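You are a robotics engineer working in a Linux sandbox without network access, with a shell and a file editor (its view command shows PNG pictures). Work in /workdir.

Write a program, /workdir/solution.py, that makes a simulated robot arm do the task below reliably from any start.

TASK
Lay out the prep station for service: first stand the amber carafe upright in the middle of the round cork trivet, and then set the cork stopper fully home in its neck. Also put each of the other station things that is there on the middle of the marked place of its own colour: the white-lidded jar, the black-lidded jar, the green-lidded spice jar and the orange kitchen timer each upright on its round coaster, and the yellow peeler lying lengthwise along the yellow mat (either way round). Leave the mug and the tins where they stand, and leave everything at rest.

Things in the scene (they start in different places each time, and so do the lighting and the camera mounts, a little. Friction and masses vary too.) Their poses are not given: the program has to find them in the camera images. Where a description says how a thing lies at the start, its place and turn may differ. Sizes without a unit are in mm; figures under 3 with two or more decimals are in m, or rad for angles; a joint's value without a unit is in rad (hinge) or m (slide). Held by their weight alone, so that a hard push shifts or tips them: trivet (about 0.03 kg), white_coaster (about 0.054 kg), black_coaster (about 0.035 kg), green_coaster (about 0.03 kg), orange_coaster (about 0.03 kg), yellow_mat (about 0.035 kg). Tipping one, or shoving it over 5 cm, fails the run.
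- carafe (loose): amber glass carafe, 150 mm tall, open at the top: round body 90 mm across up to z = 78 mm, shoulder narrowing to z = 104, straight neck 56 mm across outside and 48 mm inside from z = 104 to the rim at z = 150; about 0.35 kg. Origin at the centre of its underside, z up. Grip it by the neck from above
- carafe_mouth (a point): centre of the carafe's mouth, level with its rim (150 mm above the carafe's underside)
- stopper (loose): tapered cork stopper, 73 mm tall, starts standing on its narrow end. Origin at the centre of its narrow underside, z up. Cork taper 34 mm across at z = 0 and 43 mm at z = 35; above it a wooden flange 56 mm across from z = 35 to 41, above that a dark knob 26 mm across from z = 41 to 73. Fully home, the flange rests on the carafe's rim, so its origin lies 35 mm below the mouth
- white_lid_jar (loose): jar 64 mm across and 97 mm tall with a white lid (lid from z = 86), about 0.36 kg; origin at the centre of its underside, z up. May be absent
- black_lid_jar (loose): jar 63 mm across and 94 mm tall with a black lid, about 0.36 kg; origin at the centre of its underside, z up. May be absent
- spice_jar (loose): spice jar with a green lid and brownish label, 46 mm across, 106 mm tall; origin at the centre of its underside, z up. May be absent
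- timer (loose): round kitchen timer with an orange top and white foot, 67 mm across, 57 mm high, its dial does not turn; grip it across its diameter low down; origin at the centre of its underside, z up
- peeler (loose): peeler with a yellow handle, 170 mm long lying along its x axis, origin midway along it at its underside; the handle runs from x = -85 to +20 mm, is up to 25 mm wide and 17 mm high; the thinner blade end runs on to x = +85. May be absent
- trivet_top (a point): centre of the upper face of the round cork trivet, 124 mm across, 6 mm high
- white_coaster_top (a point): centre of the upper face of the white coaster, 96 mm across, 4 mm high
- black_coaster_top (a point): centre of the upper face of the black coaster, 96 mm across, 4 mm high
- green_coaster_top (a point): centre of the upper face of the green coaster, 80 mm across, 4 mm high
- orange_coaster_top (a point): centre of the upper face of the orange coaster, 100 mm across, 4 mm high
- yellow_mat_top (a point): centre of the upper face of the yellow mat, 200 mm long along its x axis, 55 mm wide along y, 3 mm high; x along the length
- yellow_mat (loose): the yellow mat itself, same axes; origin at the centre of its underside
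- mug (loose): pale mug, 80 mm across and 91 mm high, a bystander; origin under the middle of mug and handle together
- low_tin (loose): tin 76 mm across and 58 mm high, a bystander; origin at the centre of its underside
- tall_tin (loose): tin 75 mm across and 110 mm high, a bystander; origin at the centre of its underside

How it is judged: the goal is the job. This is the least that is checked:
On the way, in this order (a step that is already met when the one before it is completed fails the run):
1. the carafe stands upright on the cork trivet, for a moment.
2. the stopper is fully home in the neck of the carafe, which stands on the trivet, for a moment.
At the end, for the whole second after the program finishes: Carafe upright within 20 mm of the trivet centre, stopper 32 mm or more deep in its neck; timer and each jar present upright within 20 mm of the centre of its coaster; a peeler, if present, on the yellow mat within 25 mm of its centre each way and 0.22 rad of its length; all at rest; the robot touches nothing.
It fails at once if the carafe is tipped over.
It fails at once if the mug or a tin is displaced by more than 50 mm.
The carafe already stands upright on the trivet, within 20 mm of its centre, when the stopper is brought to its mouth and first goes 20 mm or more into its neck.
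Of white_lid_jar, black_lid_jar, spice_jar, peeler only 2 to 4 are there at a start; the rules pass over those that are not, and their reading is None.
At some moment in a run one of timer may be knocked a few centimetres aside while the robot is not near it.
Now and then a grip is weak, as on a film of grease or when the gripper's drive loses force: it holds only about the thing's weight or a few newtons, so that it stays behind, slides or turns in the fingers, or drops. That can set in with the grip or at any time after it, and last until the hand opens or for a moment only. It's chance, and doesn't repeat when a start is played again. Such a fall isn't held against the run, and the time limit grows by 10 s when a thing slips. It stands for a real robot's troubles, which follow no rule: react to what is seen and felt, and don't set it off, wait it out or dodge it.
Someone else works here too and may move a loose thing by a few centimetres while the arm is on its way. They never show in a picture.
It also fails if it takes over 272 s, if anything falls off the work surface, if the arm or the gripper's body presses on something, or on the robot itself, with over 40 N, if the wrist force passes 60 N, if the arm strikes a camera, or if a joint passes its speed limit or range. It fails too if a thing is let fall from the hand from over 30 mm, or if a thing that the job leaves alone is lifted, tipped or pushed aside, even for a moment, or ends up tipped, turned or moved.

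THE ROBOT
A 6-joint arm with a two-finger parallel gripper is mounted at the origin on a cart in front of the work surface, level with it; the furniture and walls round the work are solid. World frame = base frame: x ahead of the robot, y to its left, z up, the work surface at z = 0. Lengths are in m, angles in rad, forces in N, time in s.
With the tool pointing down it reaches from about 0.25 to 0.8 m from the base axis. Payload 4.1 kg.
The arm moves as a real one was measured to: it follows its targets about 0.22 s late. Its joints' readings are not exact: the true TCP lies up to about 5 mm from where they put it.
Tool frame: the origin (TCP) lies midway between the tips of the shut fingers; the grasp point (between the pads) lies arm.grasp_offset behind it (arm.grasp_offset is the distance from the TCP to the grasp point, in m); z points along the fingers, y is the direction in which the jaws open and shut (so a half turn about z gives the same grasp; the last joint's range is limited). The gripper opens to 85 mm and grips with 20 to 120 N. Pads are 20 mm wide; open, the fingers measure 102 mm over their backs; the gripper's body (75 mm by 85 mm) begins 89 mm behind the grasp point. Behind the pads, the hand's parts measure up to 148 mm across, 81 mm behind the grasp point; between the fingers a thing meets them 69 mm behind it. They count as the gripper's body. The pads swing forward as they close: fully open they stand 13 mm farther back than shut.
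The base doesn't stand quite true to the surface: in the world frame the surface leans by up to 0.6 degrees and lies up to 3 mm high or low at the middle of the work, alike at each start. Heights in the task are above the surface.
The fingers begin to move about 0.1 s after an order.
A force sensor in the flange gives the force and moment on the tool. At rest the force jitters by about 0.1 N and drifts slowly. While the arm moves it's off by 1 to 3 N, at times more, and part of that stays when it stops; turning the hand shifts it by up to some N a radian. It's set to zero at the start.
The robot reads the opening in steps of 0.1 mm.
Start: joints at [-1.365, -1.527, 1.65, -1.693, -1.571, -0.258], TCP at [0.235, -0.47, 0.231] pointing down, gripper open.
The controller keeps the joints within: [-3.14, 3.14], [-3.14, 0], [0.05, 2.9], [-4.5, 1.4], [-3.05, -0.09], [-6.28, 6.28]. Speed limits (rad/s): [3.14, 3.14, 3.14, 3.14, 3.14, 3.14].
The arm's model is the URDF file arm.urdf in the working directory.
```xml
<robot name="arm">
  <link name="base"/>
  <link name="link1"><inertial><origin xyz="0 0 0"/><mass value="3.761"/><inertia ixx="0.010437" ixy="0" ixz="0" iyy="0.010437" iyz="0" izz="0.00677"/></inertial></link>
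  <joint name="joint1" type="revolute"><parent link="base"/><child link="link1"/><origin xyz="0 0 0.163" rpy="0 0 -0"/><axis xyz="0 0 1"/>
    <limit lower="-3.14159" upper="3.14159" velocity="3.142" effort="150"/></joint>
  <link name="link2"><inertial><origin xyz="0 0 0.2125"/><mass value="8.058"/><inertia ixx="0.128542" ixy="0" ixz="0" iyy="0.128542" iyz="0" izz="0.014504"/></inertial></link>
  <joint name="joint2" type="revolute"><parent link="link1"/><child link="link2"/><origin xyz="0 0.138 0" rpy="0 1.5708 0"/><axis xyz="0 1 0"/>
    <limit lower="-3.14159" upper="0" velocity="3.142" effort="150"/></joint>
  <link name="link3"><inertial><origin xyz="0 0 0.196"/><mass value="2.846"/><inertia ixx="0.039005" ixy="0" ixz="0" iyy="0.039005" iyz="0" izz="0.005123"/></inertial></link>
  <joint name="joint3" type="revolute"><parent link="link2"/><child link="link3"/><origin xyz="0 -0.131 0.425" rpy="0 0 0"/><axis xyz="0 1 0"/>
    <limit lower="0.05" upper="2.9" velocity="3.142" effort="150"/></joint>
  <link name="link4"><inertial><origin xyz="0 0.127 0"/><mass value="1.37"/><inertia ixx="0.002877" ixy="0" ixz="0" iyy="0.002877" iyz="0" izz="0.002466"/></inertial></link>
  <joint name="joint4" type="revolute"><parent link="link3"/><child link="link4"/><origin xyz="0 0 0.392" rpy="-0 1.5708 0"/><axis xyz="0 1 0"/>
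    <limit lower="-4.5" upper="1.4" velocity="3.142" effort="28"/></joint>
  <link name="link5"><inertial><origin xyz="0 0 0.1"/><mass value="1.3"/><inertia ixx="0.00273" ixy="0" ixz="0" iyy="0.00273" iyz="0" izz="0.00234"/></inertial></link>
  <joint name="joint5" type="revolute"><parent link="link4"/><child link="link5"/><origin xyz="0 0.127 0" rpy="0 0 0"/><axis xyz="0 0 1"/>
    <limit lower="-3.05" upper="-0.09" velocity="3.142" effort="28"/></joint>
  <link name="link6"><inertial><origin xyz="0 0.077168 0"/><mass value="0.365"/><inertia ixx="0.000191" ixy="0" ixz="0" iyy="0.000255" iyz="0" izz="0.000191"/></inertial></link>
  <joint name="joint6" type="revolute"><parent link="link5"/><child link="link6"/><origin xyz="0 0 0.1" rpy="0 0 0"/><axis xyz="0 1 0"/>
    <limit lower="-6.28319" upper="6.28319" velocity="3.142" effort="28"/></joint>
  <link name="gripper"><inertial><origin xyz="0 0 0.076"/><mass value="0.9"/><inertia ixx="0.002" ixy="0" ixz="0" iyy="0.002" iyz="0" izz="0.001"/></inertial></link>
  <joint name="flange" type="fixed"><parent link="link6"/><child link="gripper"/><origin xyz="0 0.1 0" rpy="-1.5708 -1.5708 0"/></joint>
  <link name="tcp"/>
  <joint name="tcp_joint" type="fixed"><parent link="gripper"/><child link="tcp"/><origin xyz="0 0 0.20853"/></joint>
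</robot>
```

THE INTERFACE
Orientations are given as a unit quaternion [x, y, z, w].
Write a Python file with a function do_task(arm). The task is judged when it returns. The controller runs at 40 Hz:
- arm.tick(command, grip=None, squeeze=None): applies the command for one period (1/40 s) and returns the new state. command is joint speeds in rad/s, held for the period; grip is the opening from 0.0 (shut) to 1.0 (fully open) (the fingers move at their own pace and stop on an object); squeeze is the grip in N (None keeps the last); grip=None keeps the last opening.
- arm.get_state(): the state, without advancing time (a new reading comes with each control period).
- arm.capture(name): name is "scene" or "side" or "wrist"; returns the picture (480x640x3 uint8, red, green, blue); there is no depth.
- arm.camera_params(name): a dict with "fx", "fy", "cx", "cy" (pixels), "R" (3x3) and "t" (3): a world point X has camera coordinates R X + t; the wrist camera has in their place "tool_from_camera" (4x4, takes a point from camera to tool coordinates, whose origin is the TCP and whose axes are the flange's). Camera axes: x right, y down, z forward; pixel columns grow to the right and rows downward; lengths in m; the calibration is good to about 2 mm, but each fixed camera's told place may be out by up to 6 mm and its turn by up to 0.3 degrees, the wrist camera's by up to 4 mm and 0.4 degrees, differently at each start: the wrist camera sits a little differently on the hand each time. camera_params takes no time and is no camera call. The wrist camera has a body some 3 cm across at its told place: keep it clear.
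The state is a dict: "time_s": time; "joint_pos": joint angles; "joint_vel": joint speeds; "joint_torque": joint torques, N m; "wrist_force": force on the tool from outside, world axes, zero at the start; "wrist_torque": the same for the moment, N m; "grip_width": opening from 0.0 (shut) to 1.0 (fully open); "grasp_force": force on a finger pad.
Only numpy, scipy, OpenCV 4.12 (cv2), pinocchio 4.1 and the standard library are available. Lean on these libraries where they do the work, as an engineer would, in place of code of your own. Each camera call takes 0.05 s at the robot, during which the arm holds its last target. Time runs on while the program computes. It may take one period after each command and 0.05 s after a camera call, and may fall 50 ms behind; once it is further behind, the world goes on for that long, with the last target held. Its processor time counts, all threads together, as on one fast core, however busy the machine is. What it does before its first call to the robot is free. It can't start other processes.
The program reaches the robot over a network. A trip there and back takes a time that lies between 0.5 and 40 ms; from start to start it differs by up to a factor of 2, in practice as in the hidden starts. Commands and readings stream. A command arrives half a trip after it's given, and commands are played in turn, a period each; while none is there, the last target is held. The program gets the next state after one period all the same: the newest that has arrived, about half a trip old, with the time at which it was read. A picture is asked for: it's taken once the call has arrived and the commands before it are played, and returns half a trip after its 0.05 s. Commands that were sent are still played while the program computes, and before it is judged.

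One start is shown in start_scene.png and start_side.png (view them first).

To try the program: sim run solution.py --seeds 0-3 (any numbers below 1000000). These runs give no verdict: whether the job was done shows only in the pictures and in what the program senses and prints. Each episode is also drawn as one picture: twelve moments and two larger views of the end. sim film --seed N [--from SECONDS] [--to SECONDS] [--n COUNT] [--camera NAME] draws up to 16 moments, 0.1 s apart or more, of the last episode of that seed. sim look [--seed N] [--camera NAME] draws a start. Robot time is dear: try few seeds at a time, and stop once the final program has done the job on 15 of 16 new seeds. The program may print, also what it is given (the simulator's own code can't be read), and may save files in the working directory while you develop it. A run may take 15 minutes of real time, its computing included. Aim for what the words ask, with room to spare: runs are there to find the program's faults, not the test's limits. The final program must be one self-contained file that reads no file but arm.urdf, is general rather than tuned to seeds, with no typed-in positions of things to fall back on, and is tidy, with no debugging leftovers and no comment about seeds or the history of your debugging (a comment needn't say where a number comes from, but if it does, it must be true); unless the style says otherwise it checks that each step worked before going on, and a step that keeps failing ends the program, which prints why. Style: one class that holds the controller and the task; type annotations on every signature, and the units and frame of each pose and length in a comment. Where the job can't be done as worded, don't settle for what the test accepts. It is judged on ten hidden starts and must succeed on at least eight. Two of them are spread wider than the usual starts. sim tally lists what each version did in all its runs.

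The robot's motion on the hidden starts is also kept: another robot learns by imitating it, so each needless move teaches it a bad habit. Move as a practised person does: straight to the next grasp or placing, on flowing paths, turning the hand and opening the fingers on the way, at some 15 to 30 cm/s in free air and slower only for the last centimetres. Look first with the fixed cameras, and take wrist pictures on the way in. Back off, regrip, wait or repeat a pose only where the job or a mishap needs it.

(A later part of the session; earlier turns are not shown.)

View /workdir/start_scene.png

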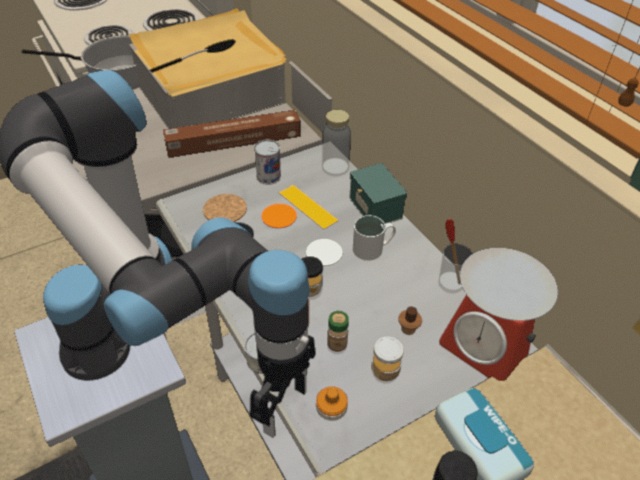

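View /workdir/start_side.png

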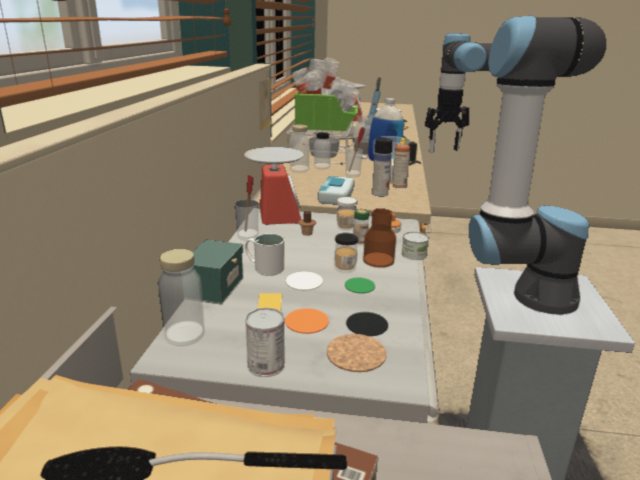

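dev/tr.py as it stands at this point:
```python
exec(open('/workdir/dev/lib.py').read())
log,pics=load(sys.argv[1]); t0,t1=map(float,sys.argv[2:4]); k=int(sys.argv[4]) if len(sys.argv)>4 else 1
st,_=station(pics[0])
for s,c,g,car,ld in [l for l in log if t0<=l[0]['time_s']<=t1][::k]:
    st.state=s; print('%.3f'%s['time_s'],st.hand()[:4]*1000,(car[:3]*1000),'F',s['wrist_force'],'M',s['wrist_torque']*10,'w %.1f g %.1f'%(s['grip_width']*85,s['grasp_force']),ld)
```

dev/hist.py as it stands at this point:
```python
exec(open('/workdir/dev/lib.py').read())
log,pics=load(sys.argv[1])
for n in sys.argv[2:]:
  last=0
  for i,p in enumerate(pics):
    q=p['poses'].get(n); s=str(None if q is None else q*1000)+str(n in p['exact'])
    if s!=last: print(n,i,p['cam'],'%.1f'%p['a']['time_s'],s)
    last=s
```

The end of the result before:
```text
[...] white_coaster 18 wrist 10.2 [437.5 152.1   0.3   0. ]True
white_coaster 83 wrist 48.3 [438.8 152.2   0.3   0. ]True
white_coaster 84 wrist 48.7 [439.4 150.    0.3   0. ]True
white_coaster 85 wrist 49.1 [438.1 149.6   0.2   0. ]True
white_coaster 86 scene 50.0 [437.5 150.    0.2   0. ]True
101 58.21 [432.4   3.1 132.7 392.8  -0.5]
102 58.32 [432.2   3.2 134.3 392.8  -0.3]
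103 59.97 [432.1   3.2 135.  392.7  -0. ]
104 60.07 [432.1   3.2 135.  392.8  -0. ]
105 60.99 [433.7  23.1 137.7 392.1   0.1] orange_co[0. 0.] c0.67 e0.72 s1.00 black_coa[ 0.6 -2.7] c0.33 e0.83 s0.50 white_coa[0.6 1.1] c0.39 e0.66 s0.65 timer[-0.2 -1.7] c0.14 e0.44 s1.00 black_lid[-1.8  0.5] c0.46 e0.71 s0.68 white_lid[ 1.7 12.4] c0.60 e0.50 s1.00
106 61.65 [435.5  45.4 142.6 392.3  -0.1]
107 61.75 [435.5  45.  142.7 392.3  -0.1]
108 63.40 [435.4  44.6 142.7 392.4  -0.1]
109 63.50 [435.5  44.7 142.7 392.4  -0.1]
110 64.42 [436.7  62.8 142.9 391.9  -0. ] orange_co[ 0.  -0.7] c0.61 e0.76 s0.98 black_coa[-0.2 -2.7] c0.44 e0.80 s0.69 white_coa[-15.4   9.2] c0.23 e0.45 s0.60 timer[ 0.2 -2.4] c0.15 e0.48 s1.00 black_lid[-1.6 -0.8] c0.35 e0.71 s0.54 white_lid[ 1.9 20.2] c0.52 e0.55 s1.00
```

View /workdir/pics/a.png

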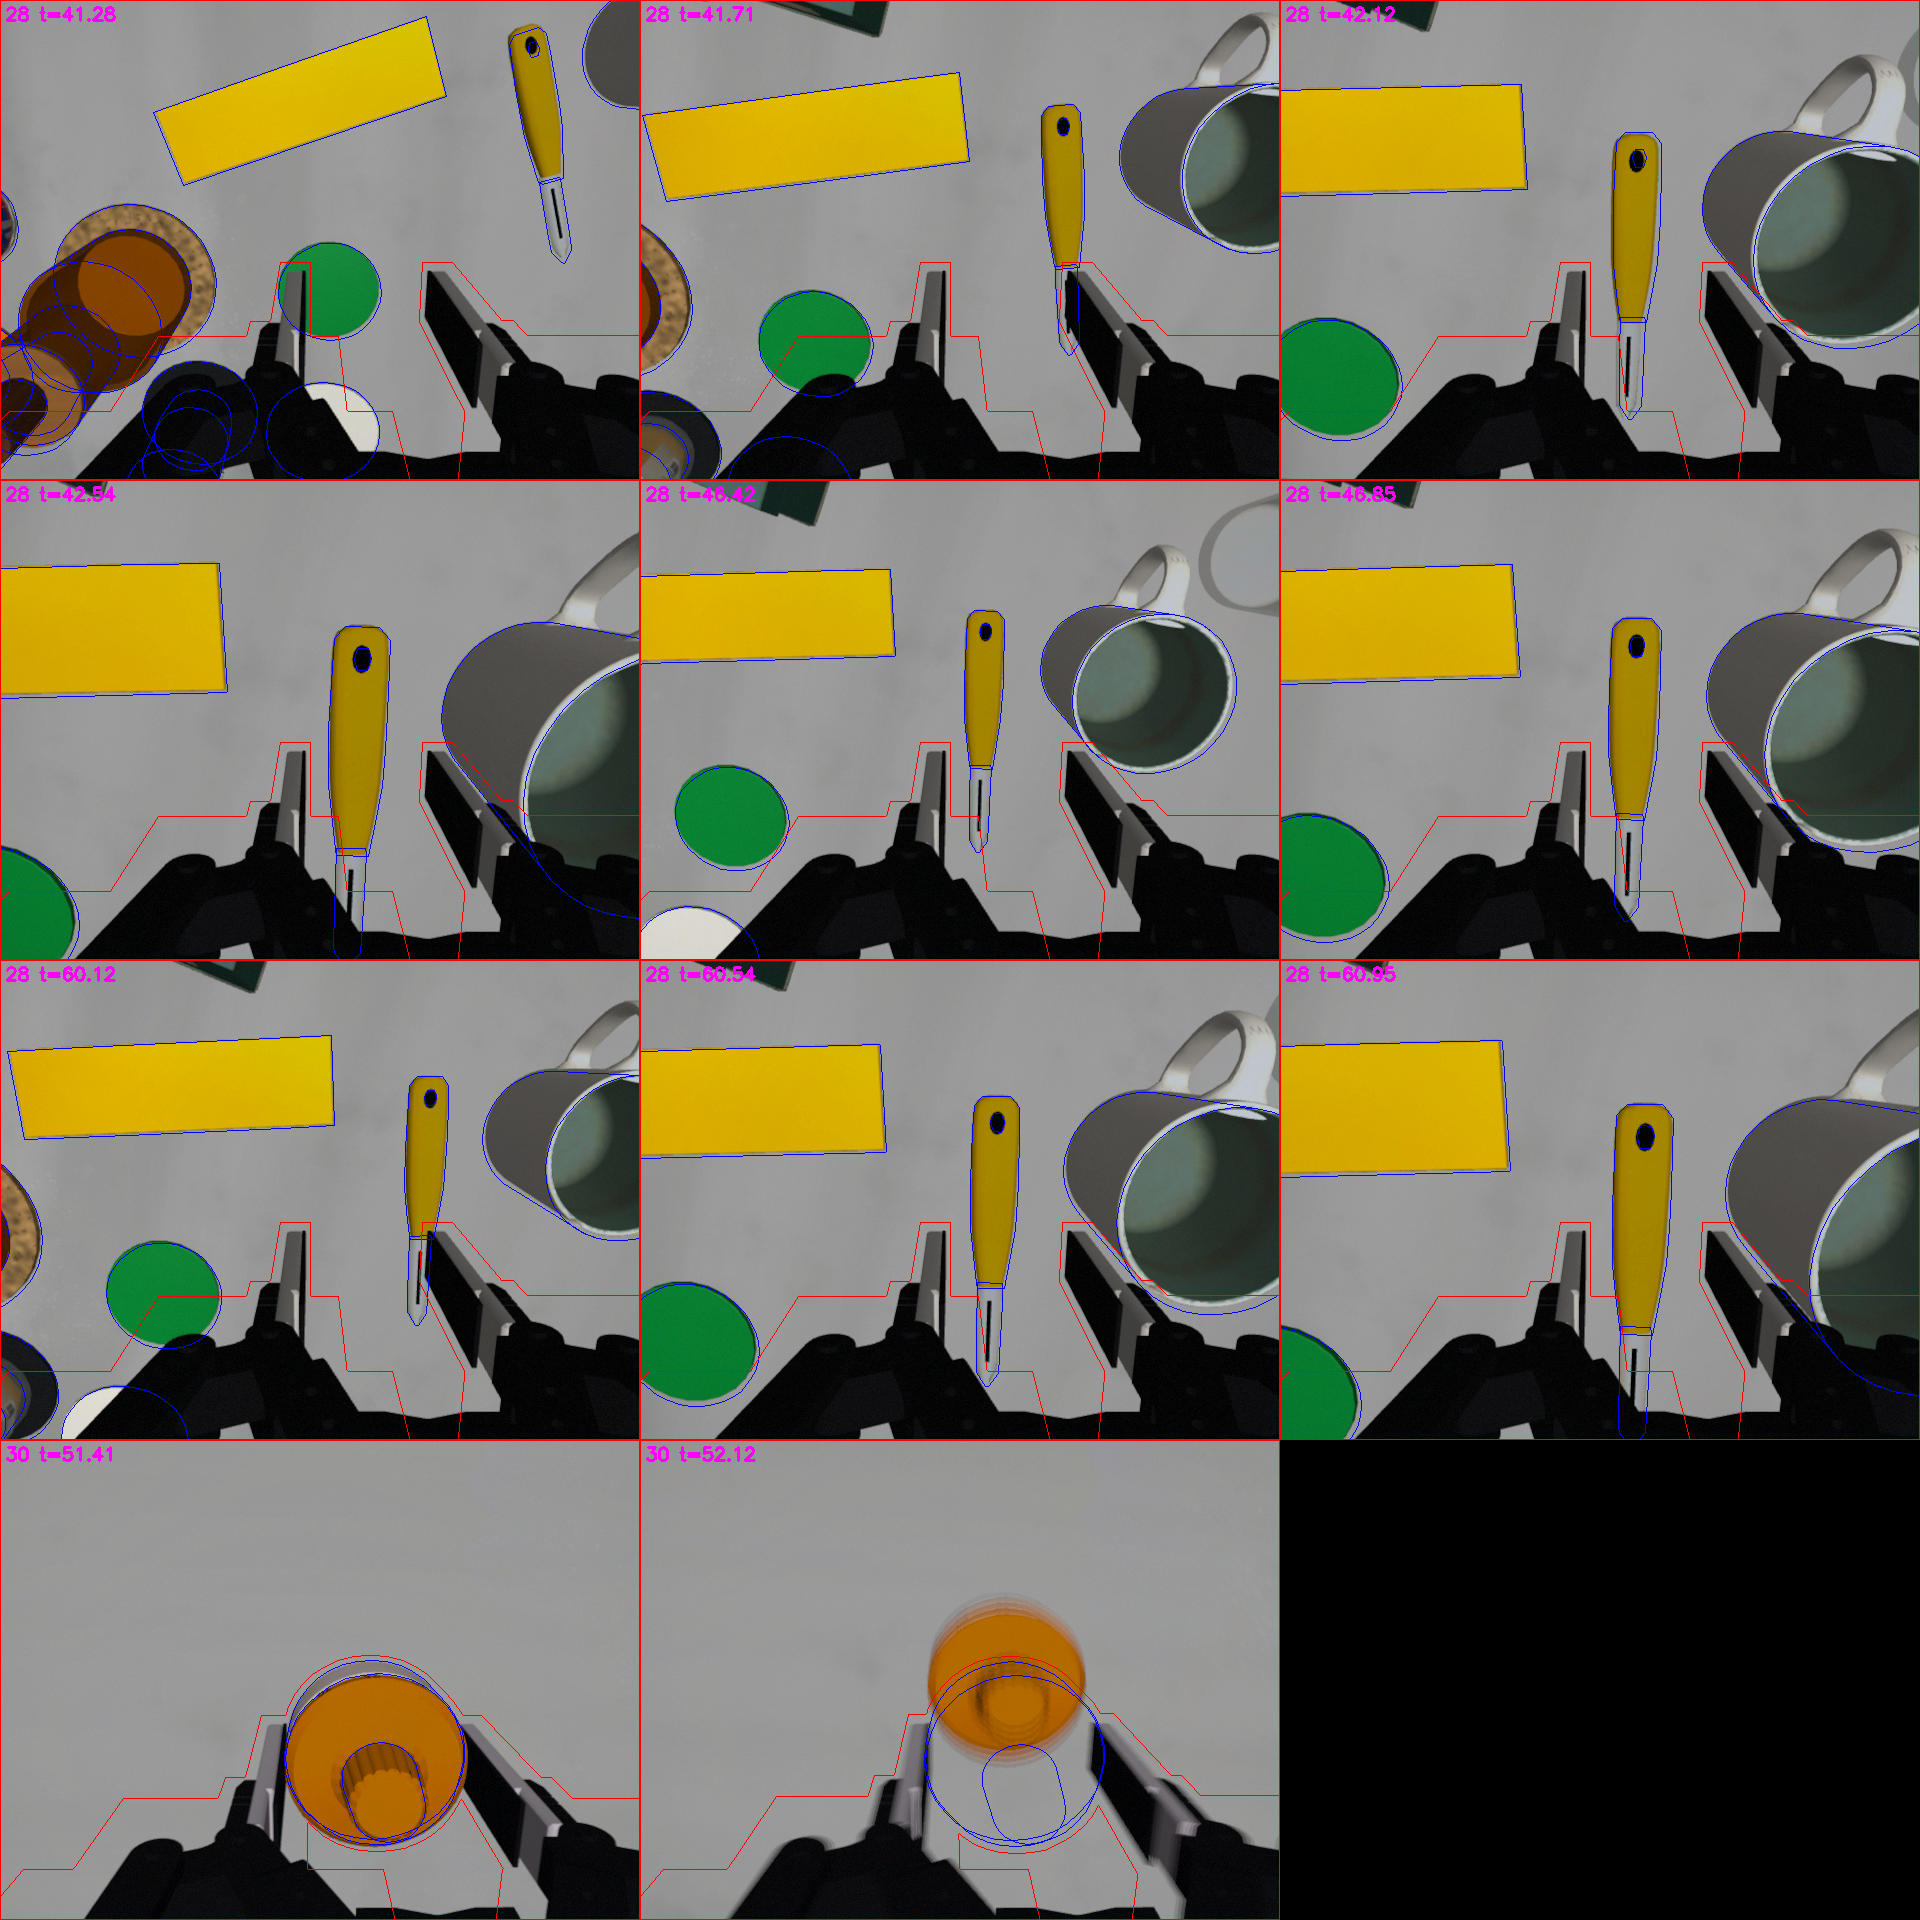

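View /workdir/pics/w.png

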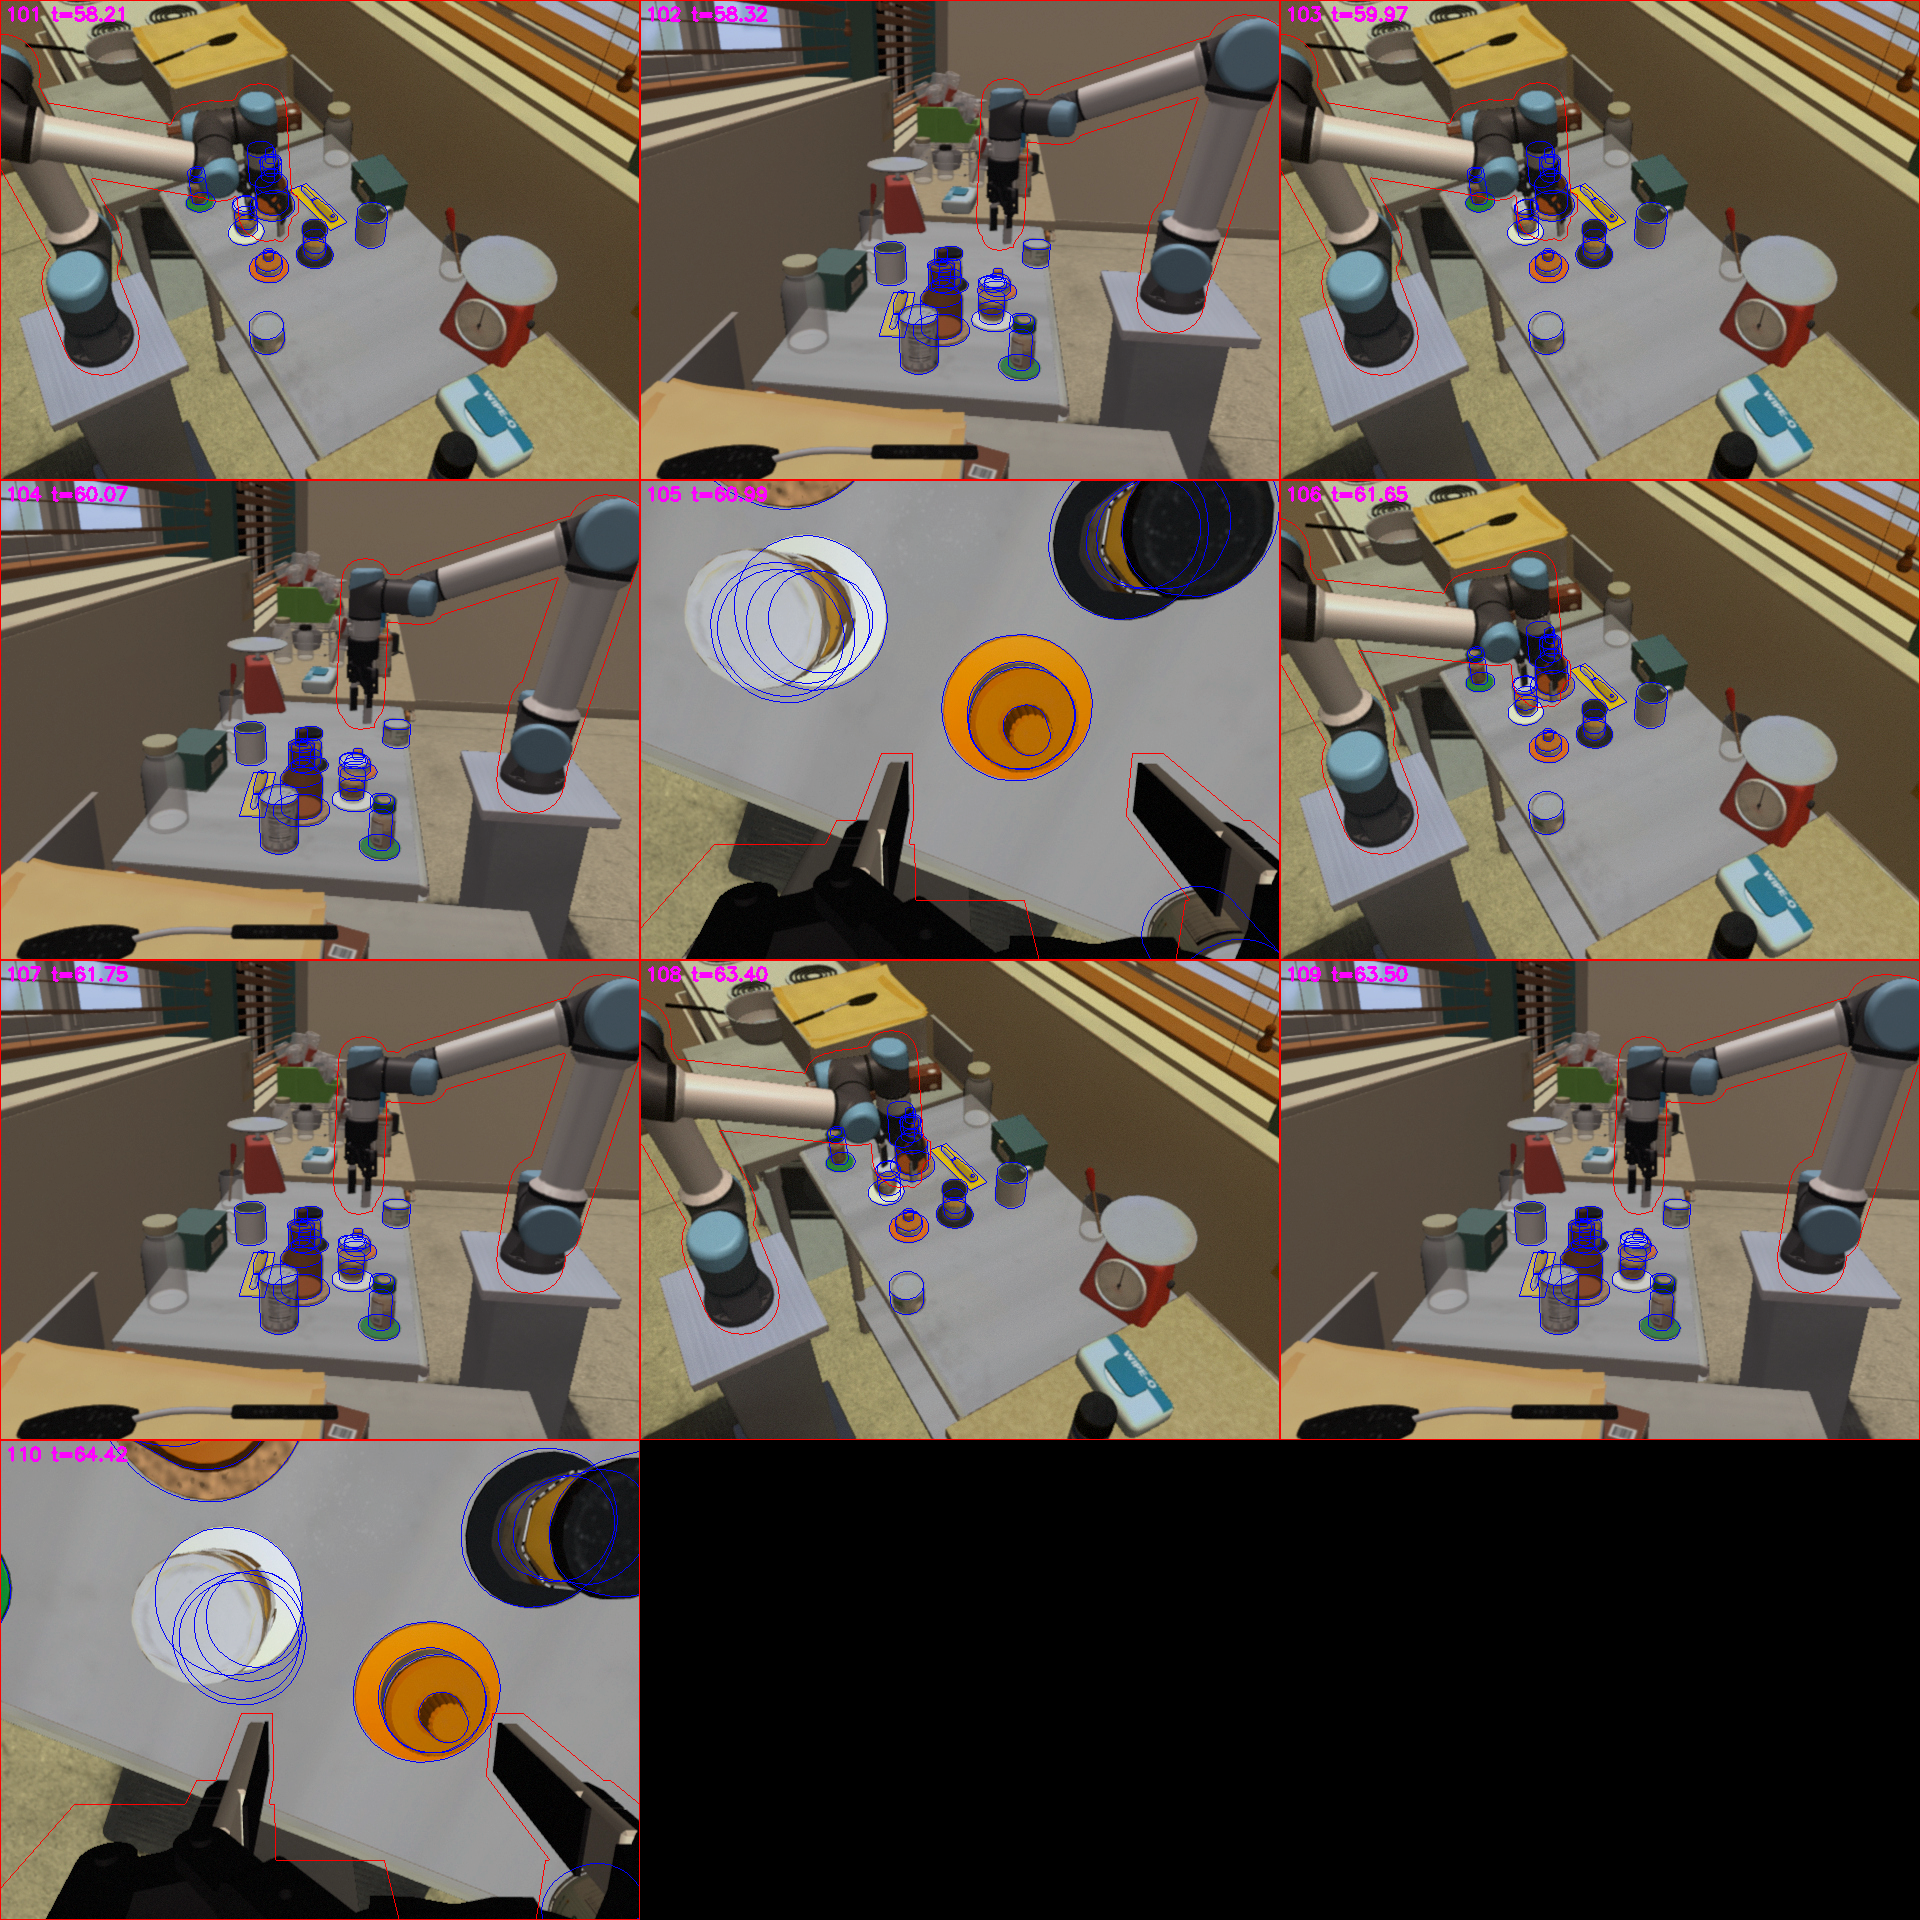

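```bash
cd /workdir; python dev/tr.py 26 18.5 20.8 2 | cut -c1-170; echo; python dev/tr.py 28 3.7 5.3 2; echo;  python dev/tr.py 30 50.9 52.4 2; python dev/tr.py 28 42.6 42.9;python dev/hist.py 28 peeler mug | grep -E ' 4[123]\.|mug'
```

```text
18.567 [ 594.3 -240.7   45.7 -392.7] [ 594.3 -240.7   45.6] F [ 0.1  0.1 -0.4] M [-0.1 -0.  -0. ] w 71.7 g 0.0 None
18.617 [ 594.3 -240.7   45.6 -392.7] [ 594.3 -240.7   45.6] F [ 0.1  0.4 -0.3] M [ 0.  -0.1 -0.1] w 64.2 g 0.0 None
18.667 [ 594.6 -240.8   46.  -392.7] [ 594.3 -240.7   45.6] F [-0.2  0.3  2.8] M [ 1.3 -0.2 -0. ] w 62.0 g 26.9 None
18.717 [ 594.5 -240.8   46.  -392.7] [ 594.3 -240.7   45.6] F [-0.   0.3  3.4] M [ 1.5 -0.6 -0.2] w 62.0 g 26.9 None
18.767 [ 594.6 -240.8   46.  -392.7] [ 594.3 -240.7   45.6] F [-0.   0.4  3.4] M [ 1.5 -0.6 -0.1] w 62.0 g 26.9 None
18.817 [ 594.5 -240.8   45.9 -392.7] [ 594.3 -240.7   45.6] F [0.8 0.1 2.6] M [-0.4 -1.6 -0.1] w 62.0 g 26.9 None
18.925 [ 594.4 -240.7   45.7 -392.7] [ 594.3 -240.7   45.6] F [0.4 0.2 1.1] M [-0.4 -1.  -0.1] w 62.5 g 12.6 white_lid_jar
18.975 [ 594.4 -240.7   45.7 -392.7] [ 594.3 -240.7   54.6] F [0.5 0.3 0.7] M [-0.4 -1.  -0.1] w 62.6 g 11.7 white_lid_jar
19.025 [ 594.4 -240.7   45.7 -392.7] [ 594.3 -240.7   63.6] F [0.4 0.3 1.1] M [-0.3 -1.1 -0.2] w 62.6 g 11.5 white_lid_jar
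19.075 [ 594.4 -240.7   45.7 -392.7] [ 594.3 -240.7   72.6] F [0.8 0.  0. ] M [-1.  -1.8 -0. ] w 62.6 g 11.4 white_lid_jar
19.125 [ 594.3 -240.7   45.8 -392.7] [ 593.9 -234.5   83.3] F [ 0.3 -0.  -1.2] M [-0.8 -0.6 -0.1] w 62.6 g 11.3 white_lid_jar
19.175 [ 594.2 -240.6   46.4 -392.7] [ 593.3 -226.    91.5] F [ 0.4  0.3 -1.7] M [-0.8  0.1 -0.2] w 62.6 g 11.2 white_lid_jar
19.225 [ 594.1 -240.6   47.8 -392.7] [ 592.9 -213.    91.5] F [ 0.1  0.  -1.9] M [-1.4  0.3 -0.1] w 62.6 g 10.9 white_lid_jar
19.275 [ 594.1 -240.4   50.3 -392.8] [ 592.9 -200.    91.6] F [-0.4 -1.1 -1.9] M [-1.6  0.5 -0.2] w 62.6 g 10.4 white_lid_jar
19.325 [ 594.  -239.9   54.2 -392.9] [ 593.5 -187.1   91.7] F [-0.4 -0.6 -2.3] M [-2.1  0.2 -0.2] w 62.6 g 9.7 white_lid_jar
19.375 [ 594.  -238.7   59.3 -393. ] [ 594.5 -174.1   91.7] F [-0.1 -1.1 -1.9] M [-2.6  0.2 -0. ] w 62.6 g 8.8 white_lid_jar
19.425 [ 594.  -236.4   65.3 -393.1] [ 596.1 -161.2   91.8] F [-0.2 -1.4 -2.2] M [-3.1  0.2  0.1] w 62.6 g 7.9 white_lid_jar
19.475 [ 593.9 -232.4   71.4 -393.2] [ 598.3 -148.4   91.8] F [-0.3 -0.9 -6.4] M [-2.2 -1.9  0.1] w 60.9 g 35.4 white_lid_jar
19.525 [ 593.8 -226.5   77.1 -393.3] [ 600.9 -135.7   91.9] F [ 0.4 -0.7 -3.4] M [-2.2  1.1 -0.2] w 60.9 g 35.4 white_lid_jar
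19.575 [ 593.9 -218.8   82.  -393.3] [ 605.9 -116.8   92. ] F [-0.2 -1.2 -3.9] M [-2.5 -0.4 -0. ] w 60.9 g 35.4 white_lid_jar
19.675 [ 594.7 -198.    88.2 -393.2] [612.2 -98.4  92. ] F [ 0.1  1.2 -4. ] M [ 1.8 -0.3 -0.1] w 60.9 g 35.4 white_lid_jar
19.725 [ 595.4 -186.8   89.7 -393.1] [ 594.7 -198.    97.2] F [-0.7 -0.1 -4.9] M [-0.4  0.7  0.1] w 60.9 g 35.4 white_lid_jar
19.775 [ 596.2 -179.6   90.3 -391.4] [ 596.9 -191.8  102.5] F [ 0.6  6.7 -4. ] M [12.9 -0.5  0.3] w 60.9 g 35.5 white_lid_jar
19.825 [ 596.  -181.1   90.1 -391.1] [ 601.  -179.6  104.4] F [ 0.7  1.3 -4.9] M [ 2.7 -0.8  0. ] w 60.9 g 35.4 white_lid_jar
19.875 [ 595.6 -185.    89.7 -391.8] [ 604.6 -167.2  106.2] F [ 0.1 -0.7 -5.5] M [-0.4 -0.  -0.1] w 60.9 g 35.4 white_lid_jar
19.925 [ 595.3 -188.5   89.7 -392.6] [ 607.8 -154.8  107.7] F [ 0.2 -0.2 -5.3] M [-1.7  0.3 -0.2] w 60.9 g 35.4 white_lid_jar
19.975 [ 595.2 -190.9   90.4 -393.1] [ 610.9 -142.2  109. ] F [ 0.3 -0.5 -5. ] M [-2.1  0.4 -0.2] w 60.9 g 35.4 white_lid_jar
20.025 [ 595.4 -191.5   91.8 -393.5] [ 613.8 -129.6  109.9] F [-0.3 -0.6 -5. ] M [-2.4  0.5 -0.3] w 60.9 g 35.4 white_lid_jar
20.075 [ 596.2 -190.3   93.9 -393.6] [ 616.8 -116.9  110.4] F [-0.3 -1.2 -4.5] M [-2.7  0.5 -0.2] w 60.9 g 35.4 white_lid_jar
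20.125 [ 597.5 -187.    96.4 -393.8] [ 619.8 -104.3  110.5] F [-0.9 -1.  -4. ] M [-2.9  0.7  0. ] w 60.9 g 35.4 white_lid_jar
20.175 [ 599.4 -181.5   99.2 -393.9] [623.2 -91.7 110. ] F [ 0.  -1.  -3.7] M [-2.7  0.5 -0.1] w 60.9 g 35.4 white_lid_jar
20.275 [ 604.9 -164.1  104.1 -393.9] [630.9 -67.1 107.9] F [-0.1 -0.4 -4.1] M [-0.8 -0.3 -0.2] w 60.9 g 35.4 white_lid_jar
20.325 [ 607.9 -153.4  105.8 -393.5] [ 606.4 -158.7  109.5] F [-0.1 -1.  -4.7] M [-1.6  0.2 -0. ] w 60.9 g 35.4 white_lid_jar
20.375 [ 610.6 -143.3  107.1 -392.9] [ 606.4 -158.7  118.5] F [ 2.3  6.9 -3.1] M [14.8 -4.5 -0. ] w 60.9 g 35.4 white_lid_jar
20.425 [ 611.3 -140.9  107.3 -391.3] [ 606.4 -148.9  121.8] F [ 0.4  3.5 -4.1] M [ 6.5 -1.5 -0. ] w 60.9 g 35.4 white_lid_jar
20.475 [ 610.3 -144.   106.8 -391.7] [ 607.  -135.9  123.2] F [-0.4  0.8 -4.4] M [ 0.6 -0.6 -0.2] w 60.9 g 35.4 white_lid_jar
20.525 [ 609.2 -147.8  106.6 -392.6] [ 608.3 -123.1  124.4] F [-0.2 -0.1 -4.6] M [-1.   0.3 -0.5] w 60.9 g 35.4 white_lid_jar
20.575 [ 608.2 -150.8  106.9 -393.3] [ 610.4 -110.3  125.3] F [-0.3  0.1 -5.2] M [-1.7  0.1 -0.3] w 60.9 g 35.4 white_lid_jar
20.625 [ 607.5 -152.5  108.  -393.7] [613.2 -97.6 125.9] F [-0.  -0.1 -5.5] M [-2.1  0.1 -0.3] w 60.9 g 35.4 white_lid_jar
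20.675 [ 607.1 -152.3  109.9 -394. ] [616.8 -85.1 125.9] F [-0.3 -1.  -5.2] M [-2.3  0.1 -0. ] w 60.9 g 35.4 white_lid_jar
20.725 [ 607.  -150.3  112.4 -394.1] [621.1 -72.9 125.4] F [-0.  -0.6 -4.9] M [-2.9  0.2 -0. ] w 60.9 g 35.4 white_lid_jar
20.775 [ 607.2 -146.1  115.1 -394.3] [626.2 -61.1 124.3] F [-0.4 -1.4 -5. ] M [-3.1  0.4 -0.2] w 60.9 g 35.4 white_lid_jar

3.708 [  435.7  -205.2   107.7 -1047.2] [ 435.7 -205.2  105.9] F [ 0.1 -0.   0.1] M [-0.1  0.1  0.2] w 84.9 g 0.0 None
3.758 [  435.6  -205.2   106.9 -1047.2] [ 435.7 -205.2  105.9] F [ 0.5 -0.1  0.1] M [-0.2  0.1  0. ] w 84.9 g 0.0 None
3.858 [  435.7  -205.2   106.2 -1047.2] [ 435.7 -205.2  105.9] F [ 0.  -0.3  0.2] M [-0.1 -0.  -0.2] w 82.6 g 0.0 None
3.958 [  435.7  -205.2   106.  -1047.2] [ 435.7 -205.2  105.9] F [ 0.  -0.1  0.1] M [-0.1 -0.2 -0.1] w 67.9 g 0.0 None
4.008 [  435.7  -205.2   106.  -1047.2] [ 435.7 -205.2  105.9] F [ 0.  -0.2  0.2] M [-0.2  0.1  0. ] w 60.4 g 0.0 None
4.058 [  435.9  -205.4   106.2 -1047.2] [ 435.7 -205.2  105.9] F [ 2.  -1.8  6.1] M [-4.3 -2.5 -0.1] w 54.8 g 25.7 None
4.108 [  435.9  -205.4   106.3 -1047.2] [ 435.7 -205.2  105.9] F [0.5 0.2 5.7] M [0.2 0.3 0.2] w 54.8 g 26.0 None
4.158 [  435.9  -205.4   106.3 -1047.2] [ 435.7 -205.2  105.9] F [0.5 0.2 5.6] M [ 0.2  0.5 -0.1] w 54.8 g 26.0 None
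4.208 [  435.9  -205.4   106.3 -1047.2] [ 435.7 -205.2  105.9] F [0.5 0.3 5.6] M [0.4 0.4 0.1] w 54.8 g 26.0 carafe
4.317 [  435.7  -205.3   106.  -1047.2] [ 435.7 -205.2  110.4] F [ 0.  -0.1  1.1] M [ 0.  -0.1 -0. ] w 54.0 g 22.4 carafe
4.367 [  435.7  -205.3   106.  -1047.2] [ 435.7 -205.2  119.4] F [-0.2  0.   1.9] M [ 0.5  0.7 -0. ] w 54.0 g 22.5 carafe
4.417 [  435.7  -205.3   106.  -1047.2] [ 436.2 -205.8  128.3] F [ 0.2 -0.1  1. ] M [-0.3 -0.1  0.1] w 54.0 g 22.4 carafe
4.467 [  435.6  -205.2   106.  -1047.2] [ 438.  -205.5  138.5] F [ 0.3 -0.4 -1.3] M [-0.6 -0.5  0. ] w 54.0 g 22.1 carafe
4.517 [  435.6  -205.1   106.3 -1047.2] [ 440.  -201.9  150.7] F [ 0.2 -0.2 -1.7] M [-0.3 -0.3  0.2] w 54.0 g 21.9 carafe
4.567 [  435.5  -205.1   107.3 -1047.2] [ 441.3 -197.6  162.9] F [-0.4  0.2 -2.4] M [-0.2  0.  -0.1] w 54.1 g 18.7 carafe
4.617 [  435.6  -205.1   109.3 -1047.2] [ 442.7 -193.3  175.1] F [-0.5 -0.1 -1.7] M [-0.4  0.6  0. ] w 54.1 g 17.8 carafe
4.667 [  435.7  -205.1   112.5 -1047.2] [ 444.  -189.   187.3] F [-0.4  0.2 -2.5] M [-0.6  0.8  0.1] w 54.1 g 16.3 carafe
4.717 [  436.1  -204.9   117.3 -1047.1] [ 445.4 -184.8  199.5] F [-0.8  0.2 -2.3] M [-0.7  1.   0. ] w 54.1 g 14.4 carafe
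4.767 [  436.8  -204.4   123.8 -1046.8] [ 446.7 -180.5  211.7] F [ 0.  -0.5 -1.9] M [-0.8  1.1  0.1] w 54.1 g 12.4 carafe
4.817 [  437.7  -203.4   131.9 -1046.4] [ 448.1 -176.2  223.9] F [-0.1 -0.5 -1.6] M [-1.3  1.1 -0.1] w 54.1 g 10.3 carafe
4.867 [  438.9  -201.9   141.3 -1045.7] [ 450.9 -167.1  229. ] F [ 0.2  0.2 -1.6] M [-1.3  0.7 -0. ] w 53.3 g 16.5 carafe
4.917 [  440.3  -199.7   151.7 -1044.8] [ 456.7 -148.5  229. ] F [-0.1  0.7 -0.7] M [-0.4 -0.   0.1] w 45.1 g 0.0 carafe
5.017 [  443.5  -193.1   174.7 -1042.4] [ 462.5 -129.9  229. ] F [-0.1 -0.7  0.8] M [-0.  -0.3  0. ] w 21.4 g 0.0 carafe
5.067 [  445.   -189.1   185.6 -1041. ] [ 444.3 -191.3  180.2] F [-0.3  0.1  0.4] M [-0.1  0.3  0. ] w 9.4 g 0.0 None
5.117 [  446.6  -186.3   193.2 -1039.6] [ 444.3 -191.3  180.2] F [0.2 1.9 4.6] M [ 2.5 -1.1  0.2] w 0.6 g 0.0 None
5.167 [  446.7  -186.4   193.3 -1039.3] [ 444.3 -191.3  180.2] F [0.1 0.5 1.2] M [ 0.5 -0.2 -0. ] w 2.6 g 0.0 None
5.217 [  446.   -187.1   190.3 -1039.8] [ 444.3 -191.3  180.2] F [0.2 0.5 0.3] M [-0.2  0.1  0.1] w 9.7 g 0.0 None
5.267 [  445.4  -188.2   187.4 -1040.5] [ 444.3 -191.3  180.2] F [0.8 0.4 0.1] M [-0.4  0.1  0.1] w 17.2 g 0.0 None

50.908 [  551.7  -221.6     2.9 -1570.8] [ 551.8 -221.5    1.4] F [ 0.9  0.7 -0.1] M [-0.1  0.   0.2] w 84.9 g 0.0 None
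50.958 [  551.8  -221.6     2.2 -1570.8] [ 551.8 -221.5    1.4] F [0.6 0.4 0.1] M [-0.   0.1  0.3] w 84.9 g 0.0 None
51.058 [  551.8  -221.5     1.7 -1570.8] [ 551.8 -221.5    1.4] F [ 0.7  0.5 -0.1] M [-0.1 -0.1  0. ] w 82.6 g 0.0 None
51.158 [  551.8  -221.5     1.5 -1570.8] [ 551.8 -221.5    1.4] F [ 0.6  0.5 -0. ] M [-0.1 -0.   0.2] w 67.9 g 0.0 None
51.208 [  552.   -221.7     1.8 -1570.8] [ 551.8 -221.5    1.4] F [0.7 0.9 2.7] M [1.2 0.9 0.1] w 65.7 g 27.7 None
51.258 [  552.1  -221.7     1.8 -1570.8] [ 551.8 -221.5    1.4] F [0.6 0.8 4.1] M [0.6 0.8 0.2] w 65.7 g 27.6 None
51.308 [  552.   -221.7     1.8 -1570.8] [ 551.8 -221.5    1.4] F [0.6 0.9 4.1] M [0.6 1.2 0.1] w 65.7 g 27.6 None
51.358 [  552.   -221.7     1.7 -1570.8] [ 551.8 -221.5    1.4] F [1.3 0.6 2.7] M [-0.3 -0.9  0.1] w 65.7 g 27.4 None
51.408 [  552.   -221.7     1.7 -1570.7] [ 551.8 -221.5    1.4] F [ 0.9  0.3 -0.5] M [-0.5  0.1  0.2] w 66.1 g 14.7 timer
51.517 [  551.9  -221.6     1.5 -1570.8] [ 551.8 -221.5    5.9] F [0.9 0.4 0.3] M [-0.2 -0.7  0.3] w 66.6 g 3.8 timer
51.567 [  551.9  -221.6     1.5 -1570.8] [ 551.8 -221.5   14.9] F [1.2 0.4 0.4] M [-0.4 -0.7  0.2] w 66.6 g 3.7 timer
51.617 [  551.9  -221.6     1.5 -1570.8] [ 551.8 -221.5   23.9] F [1.2 0.4 0.1] M [-0.2 -0.3  0.3] w 66.6 g 3.7 timer
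51.667 [  551.8  -221.5     1.6 -1570.8] [ 551.  -217.5   32.3] F [ 0.9  0.6 -0.6] M [-0.3 -0.2  0.2] w 66.6 g 3.7 timer
51.717 [  551.8  -221.5     1.9 -1570.8] [ 549.  -207.    39.8] F [ 1.3  0.5 -0.8] M [-0.2 -0.3  0.2] w 66.6 g 3.6 timer
51.767 [  551.7  -221.5     2.9 -1570.8] [ 547.2 -196.    46.5] F [ 1.   0.3 -0.7] M [-0.1 -0.3  0.1] w 66.6 g 3.5 timer
51.817 [  551.7  -221.3     4.8 -1570.5] [ 545.4 -185.2   53.4] F [ 0.6 -0.4 -1. ] M [-0.4 -0.2  0.1] w 66.6 g 3.4 timer
51.867 [  551.6  -220.9     7.9 -1569.8] [ 543.4 -174.7   60.9] F [ 0.6 -0.1 -1.4] M [-0.6 -0.4  0.3] w 66.6 g 3.2 timer
51.917 [  551.4  -219.8    12.2 -1568.1] [ 541.4 -164.3   68.3] F [ 0.6  0.1 -1.3] M [-1.1 -0.4  0.2] w 66.6 g 2.9 timer
51.967 [  551.1  -217.7    17.7 -1564.7] [ 539.4 -153.8   75.8] F [ 1.6 -0.3 -1.7] M [-1.4 -0.5  0.2] w 66.6 g 2.6 timer
52.017 [  550.5  -214.1    24.2 -1559.1] [ 537.4 -143.4   83.3] F [ 1.2 -0.3 -1.1] M [-1.5 -0.6  0. ] w 66.4 g 3.1 timer
52.067 [  549.7  -209.     31.2 -1551. ] [ 535.4 -132.9   90.7] F [ 0.7 -0.5 -0.8] M [-0.7 -0.7  0.2] w 66.2 g 3.4 timer
52.117 [  548.6  -202.1    38.5 -1540.5] [ 532.4 -117.3  102. ] F [ 0.9  0.2 -0.3] M [ 1.4 -0.   0.1] w 61.1 g 0.8 timer
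52.217 [  545.7  -184.4    53.6 -1512.6] [ 529.4 -101.6  113.2] F [ 0.8  0.7 -0. ] M [0.5 0.1 0.2] w 38.3 g 0.0 timer
52.267 [  544.1  -175.     60.7 -1497.7] [ 544.9 -179.8   57.2] F [-0.3  1.2 -0.5] M [ 0.4  1.1 -0. ] w 26.4 g 0.0 None
52.317 [  543.6  -169.3    65.4 -1488.2] [ 544.9 -179.8   57.2] F [-0.   3.8  2.7] M [4.4 0.8 0.1] w 14.3 g 0.0 None
52.367 [  543.7  -169.7    65.2 -1488.9] [ 544.9 -179.8   57.2] F [0.3 0.8 0.2] M [1.  0.6 0.3] w 10.6 g 0.0 None
42.617 [ 694.7 -111.6   23.1  278.2] [ 693.2 -110.7    3.4] F [0.1 0.4 0.2] M [-0.3 -0.2  0.2] w 48.0 g 0.0 None
42.642 [ 694.5 -111.5   20.7  277.6] [ 693.2 -110.7    3.4] F [ 0.2  1.4 -0.5] M [-0.3  0.   0.3] w 48.0 g 0.0 None
42.667 [ 694.4 -111.5   18.5  277.1] [ 693.2 -110.7    3.4] F [ 0.4  1.5 -0.2] M [-0.5 -0.   0.2] w 48.0 g 0.0 None
42.692 [ 694.3 -111.4   16.4  276.5] [ 693.2 -110.7    3.4] F [ 0.   1.1 -0. ] M [-0.4  0.1  0.3] w 48.0 g 0.0 None
42.717 [ 694.1 -111.3   14.5  275.8] [ 693.2 -110.7    3.4] F [-0.   1.2 -0.3] M [-0.4  0.1  0.2] w 48.0 g 0.0 None
42.742 [ 694.  -111.2   12.6  275.2] [ 693.2 -110.7    3.4] F [-0.3  1.7  0.2] M [-0.4 -0.1  0.2] w 48.0 g 0.0 None
42.767 [ 693.9 -111.1   11.   274.6] [ 693.2 -110.7    3.4] F [-1.3  2.1  9.2] M [-2.6 -0.2  0.3] w 48.0 g 5.3 None
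42.792 [ 694.2 -111.3   10.1  274.1] [ 693.9 -111.1   13.8] F [-7.3  4.1 26.8] M [-4.5 10.3 -1.7] w 48.0 g 13.1 None
42.817 [ 694.7 -111.5    9.9  273.6] [ 693.9 -111.1   14.3] F [-6.7  4.5 30.2] M [-5.   9.1 -1.5] w 48.0 g 15.2 None
42.842 [ 695.1 -111.6    9.9  273.3] [ 693.9 -111.1   14.3] F [-6.9  4.3 31.5] M [-5.6  9.2 -1.7] w 48.0 g 15.9 None
42.867 [ 695.2 -111.6   10.   273.2] [ 693.9 -111.1   14.3] F [-5.5  3.7 26.5] M [-5.5  8.  -1.5] w 48.0 g 13.4 None
42.892 [ 695.1 -111.6   10.2  273.3] [ 693.9 -111.1   14.3] F [-3.6  2.9 21.1] M [-5.3  4.3 -0.6] w 48.0 g 10.7 None
peeler 70 wrist 41.7 [ 666.2 -118.8    0.4 3422.1]True
peeler 71 wrist 42.1 [ 668.1 -119.7    0.4 3422.1]True
peeler 72 wrist 42.5 [ 666.3 -118.2    0.4 3413.1]True
mug 0 wrist 0.0 NoneFalse
mug 3 wrist 2.1 [ 730.8 -173.3    0.5    0. ]False
mug 9 wrist 4.9 [ 731.7 -181.4    0.5    0. ]False
mug 13 wrist 7.7 [ 731.5 -180.3    0.5    0. ]False
mug 18 wrist 9.9 [ 732.1 -182.3    0.5    0. ]False
mug 26 wrist 15.8 [ 732.4 -181.9    0.5    0. ]False
mug 32 wrist 18.5 [ 731.5 -180.6    0.5    0. ]False
mug 41 wrist 24.2 [ 733.3 -182.9    0.5    0. ]False
mug 47 wrist 27.1 [ 733.2 -181.8    0.5    0. ]False
mug 53 wrist 31.8 [ 732.8 -181.9    0.5    0. ]False
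mug 59 wrist 34.6 [ 738.8 -188.7    0.5    0. ]False
mug 69 wrist 41.3 [ 733.7 -181.2    0.5    0. ]False
mug 76 wrist 46.4 [ 734.7 -180.7    0.5    0. ]False
mug 77 wrist 46.9 [ 733.7 -181.     0.5    0. ]True
```

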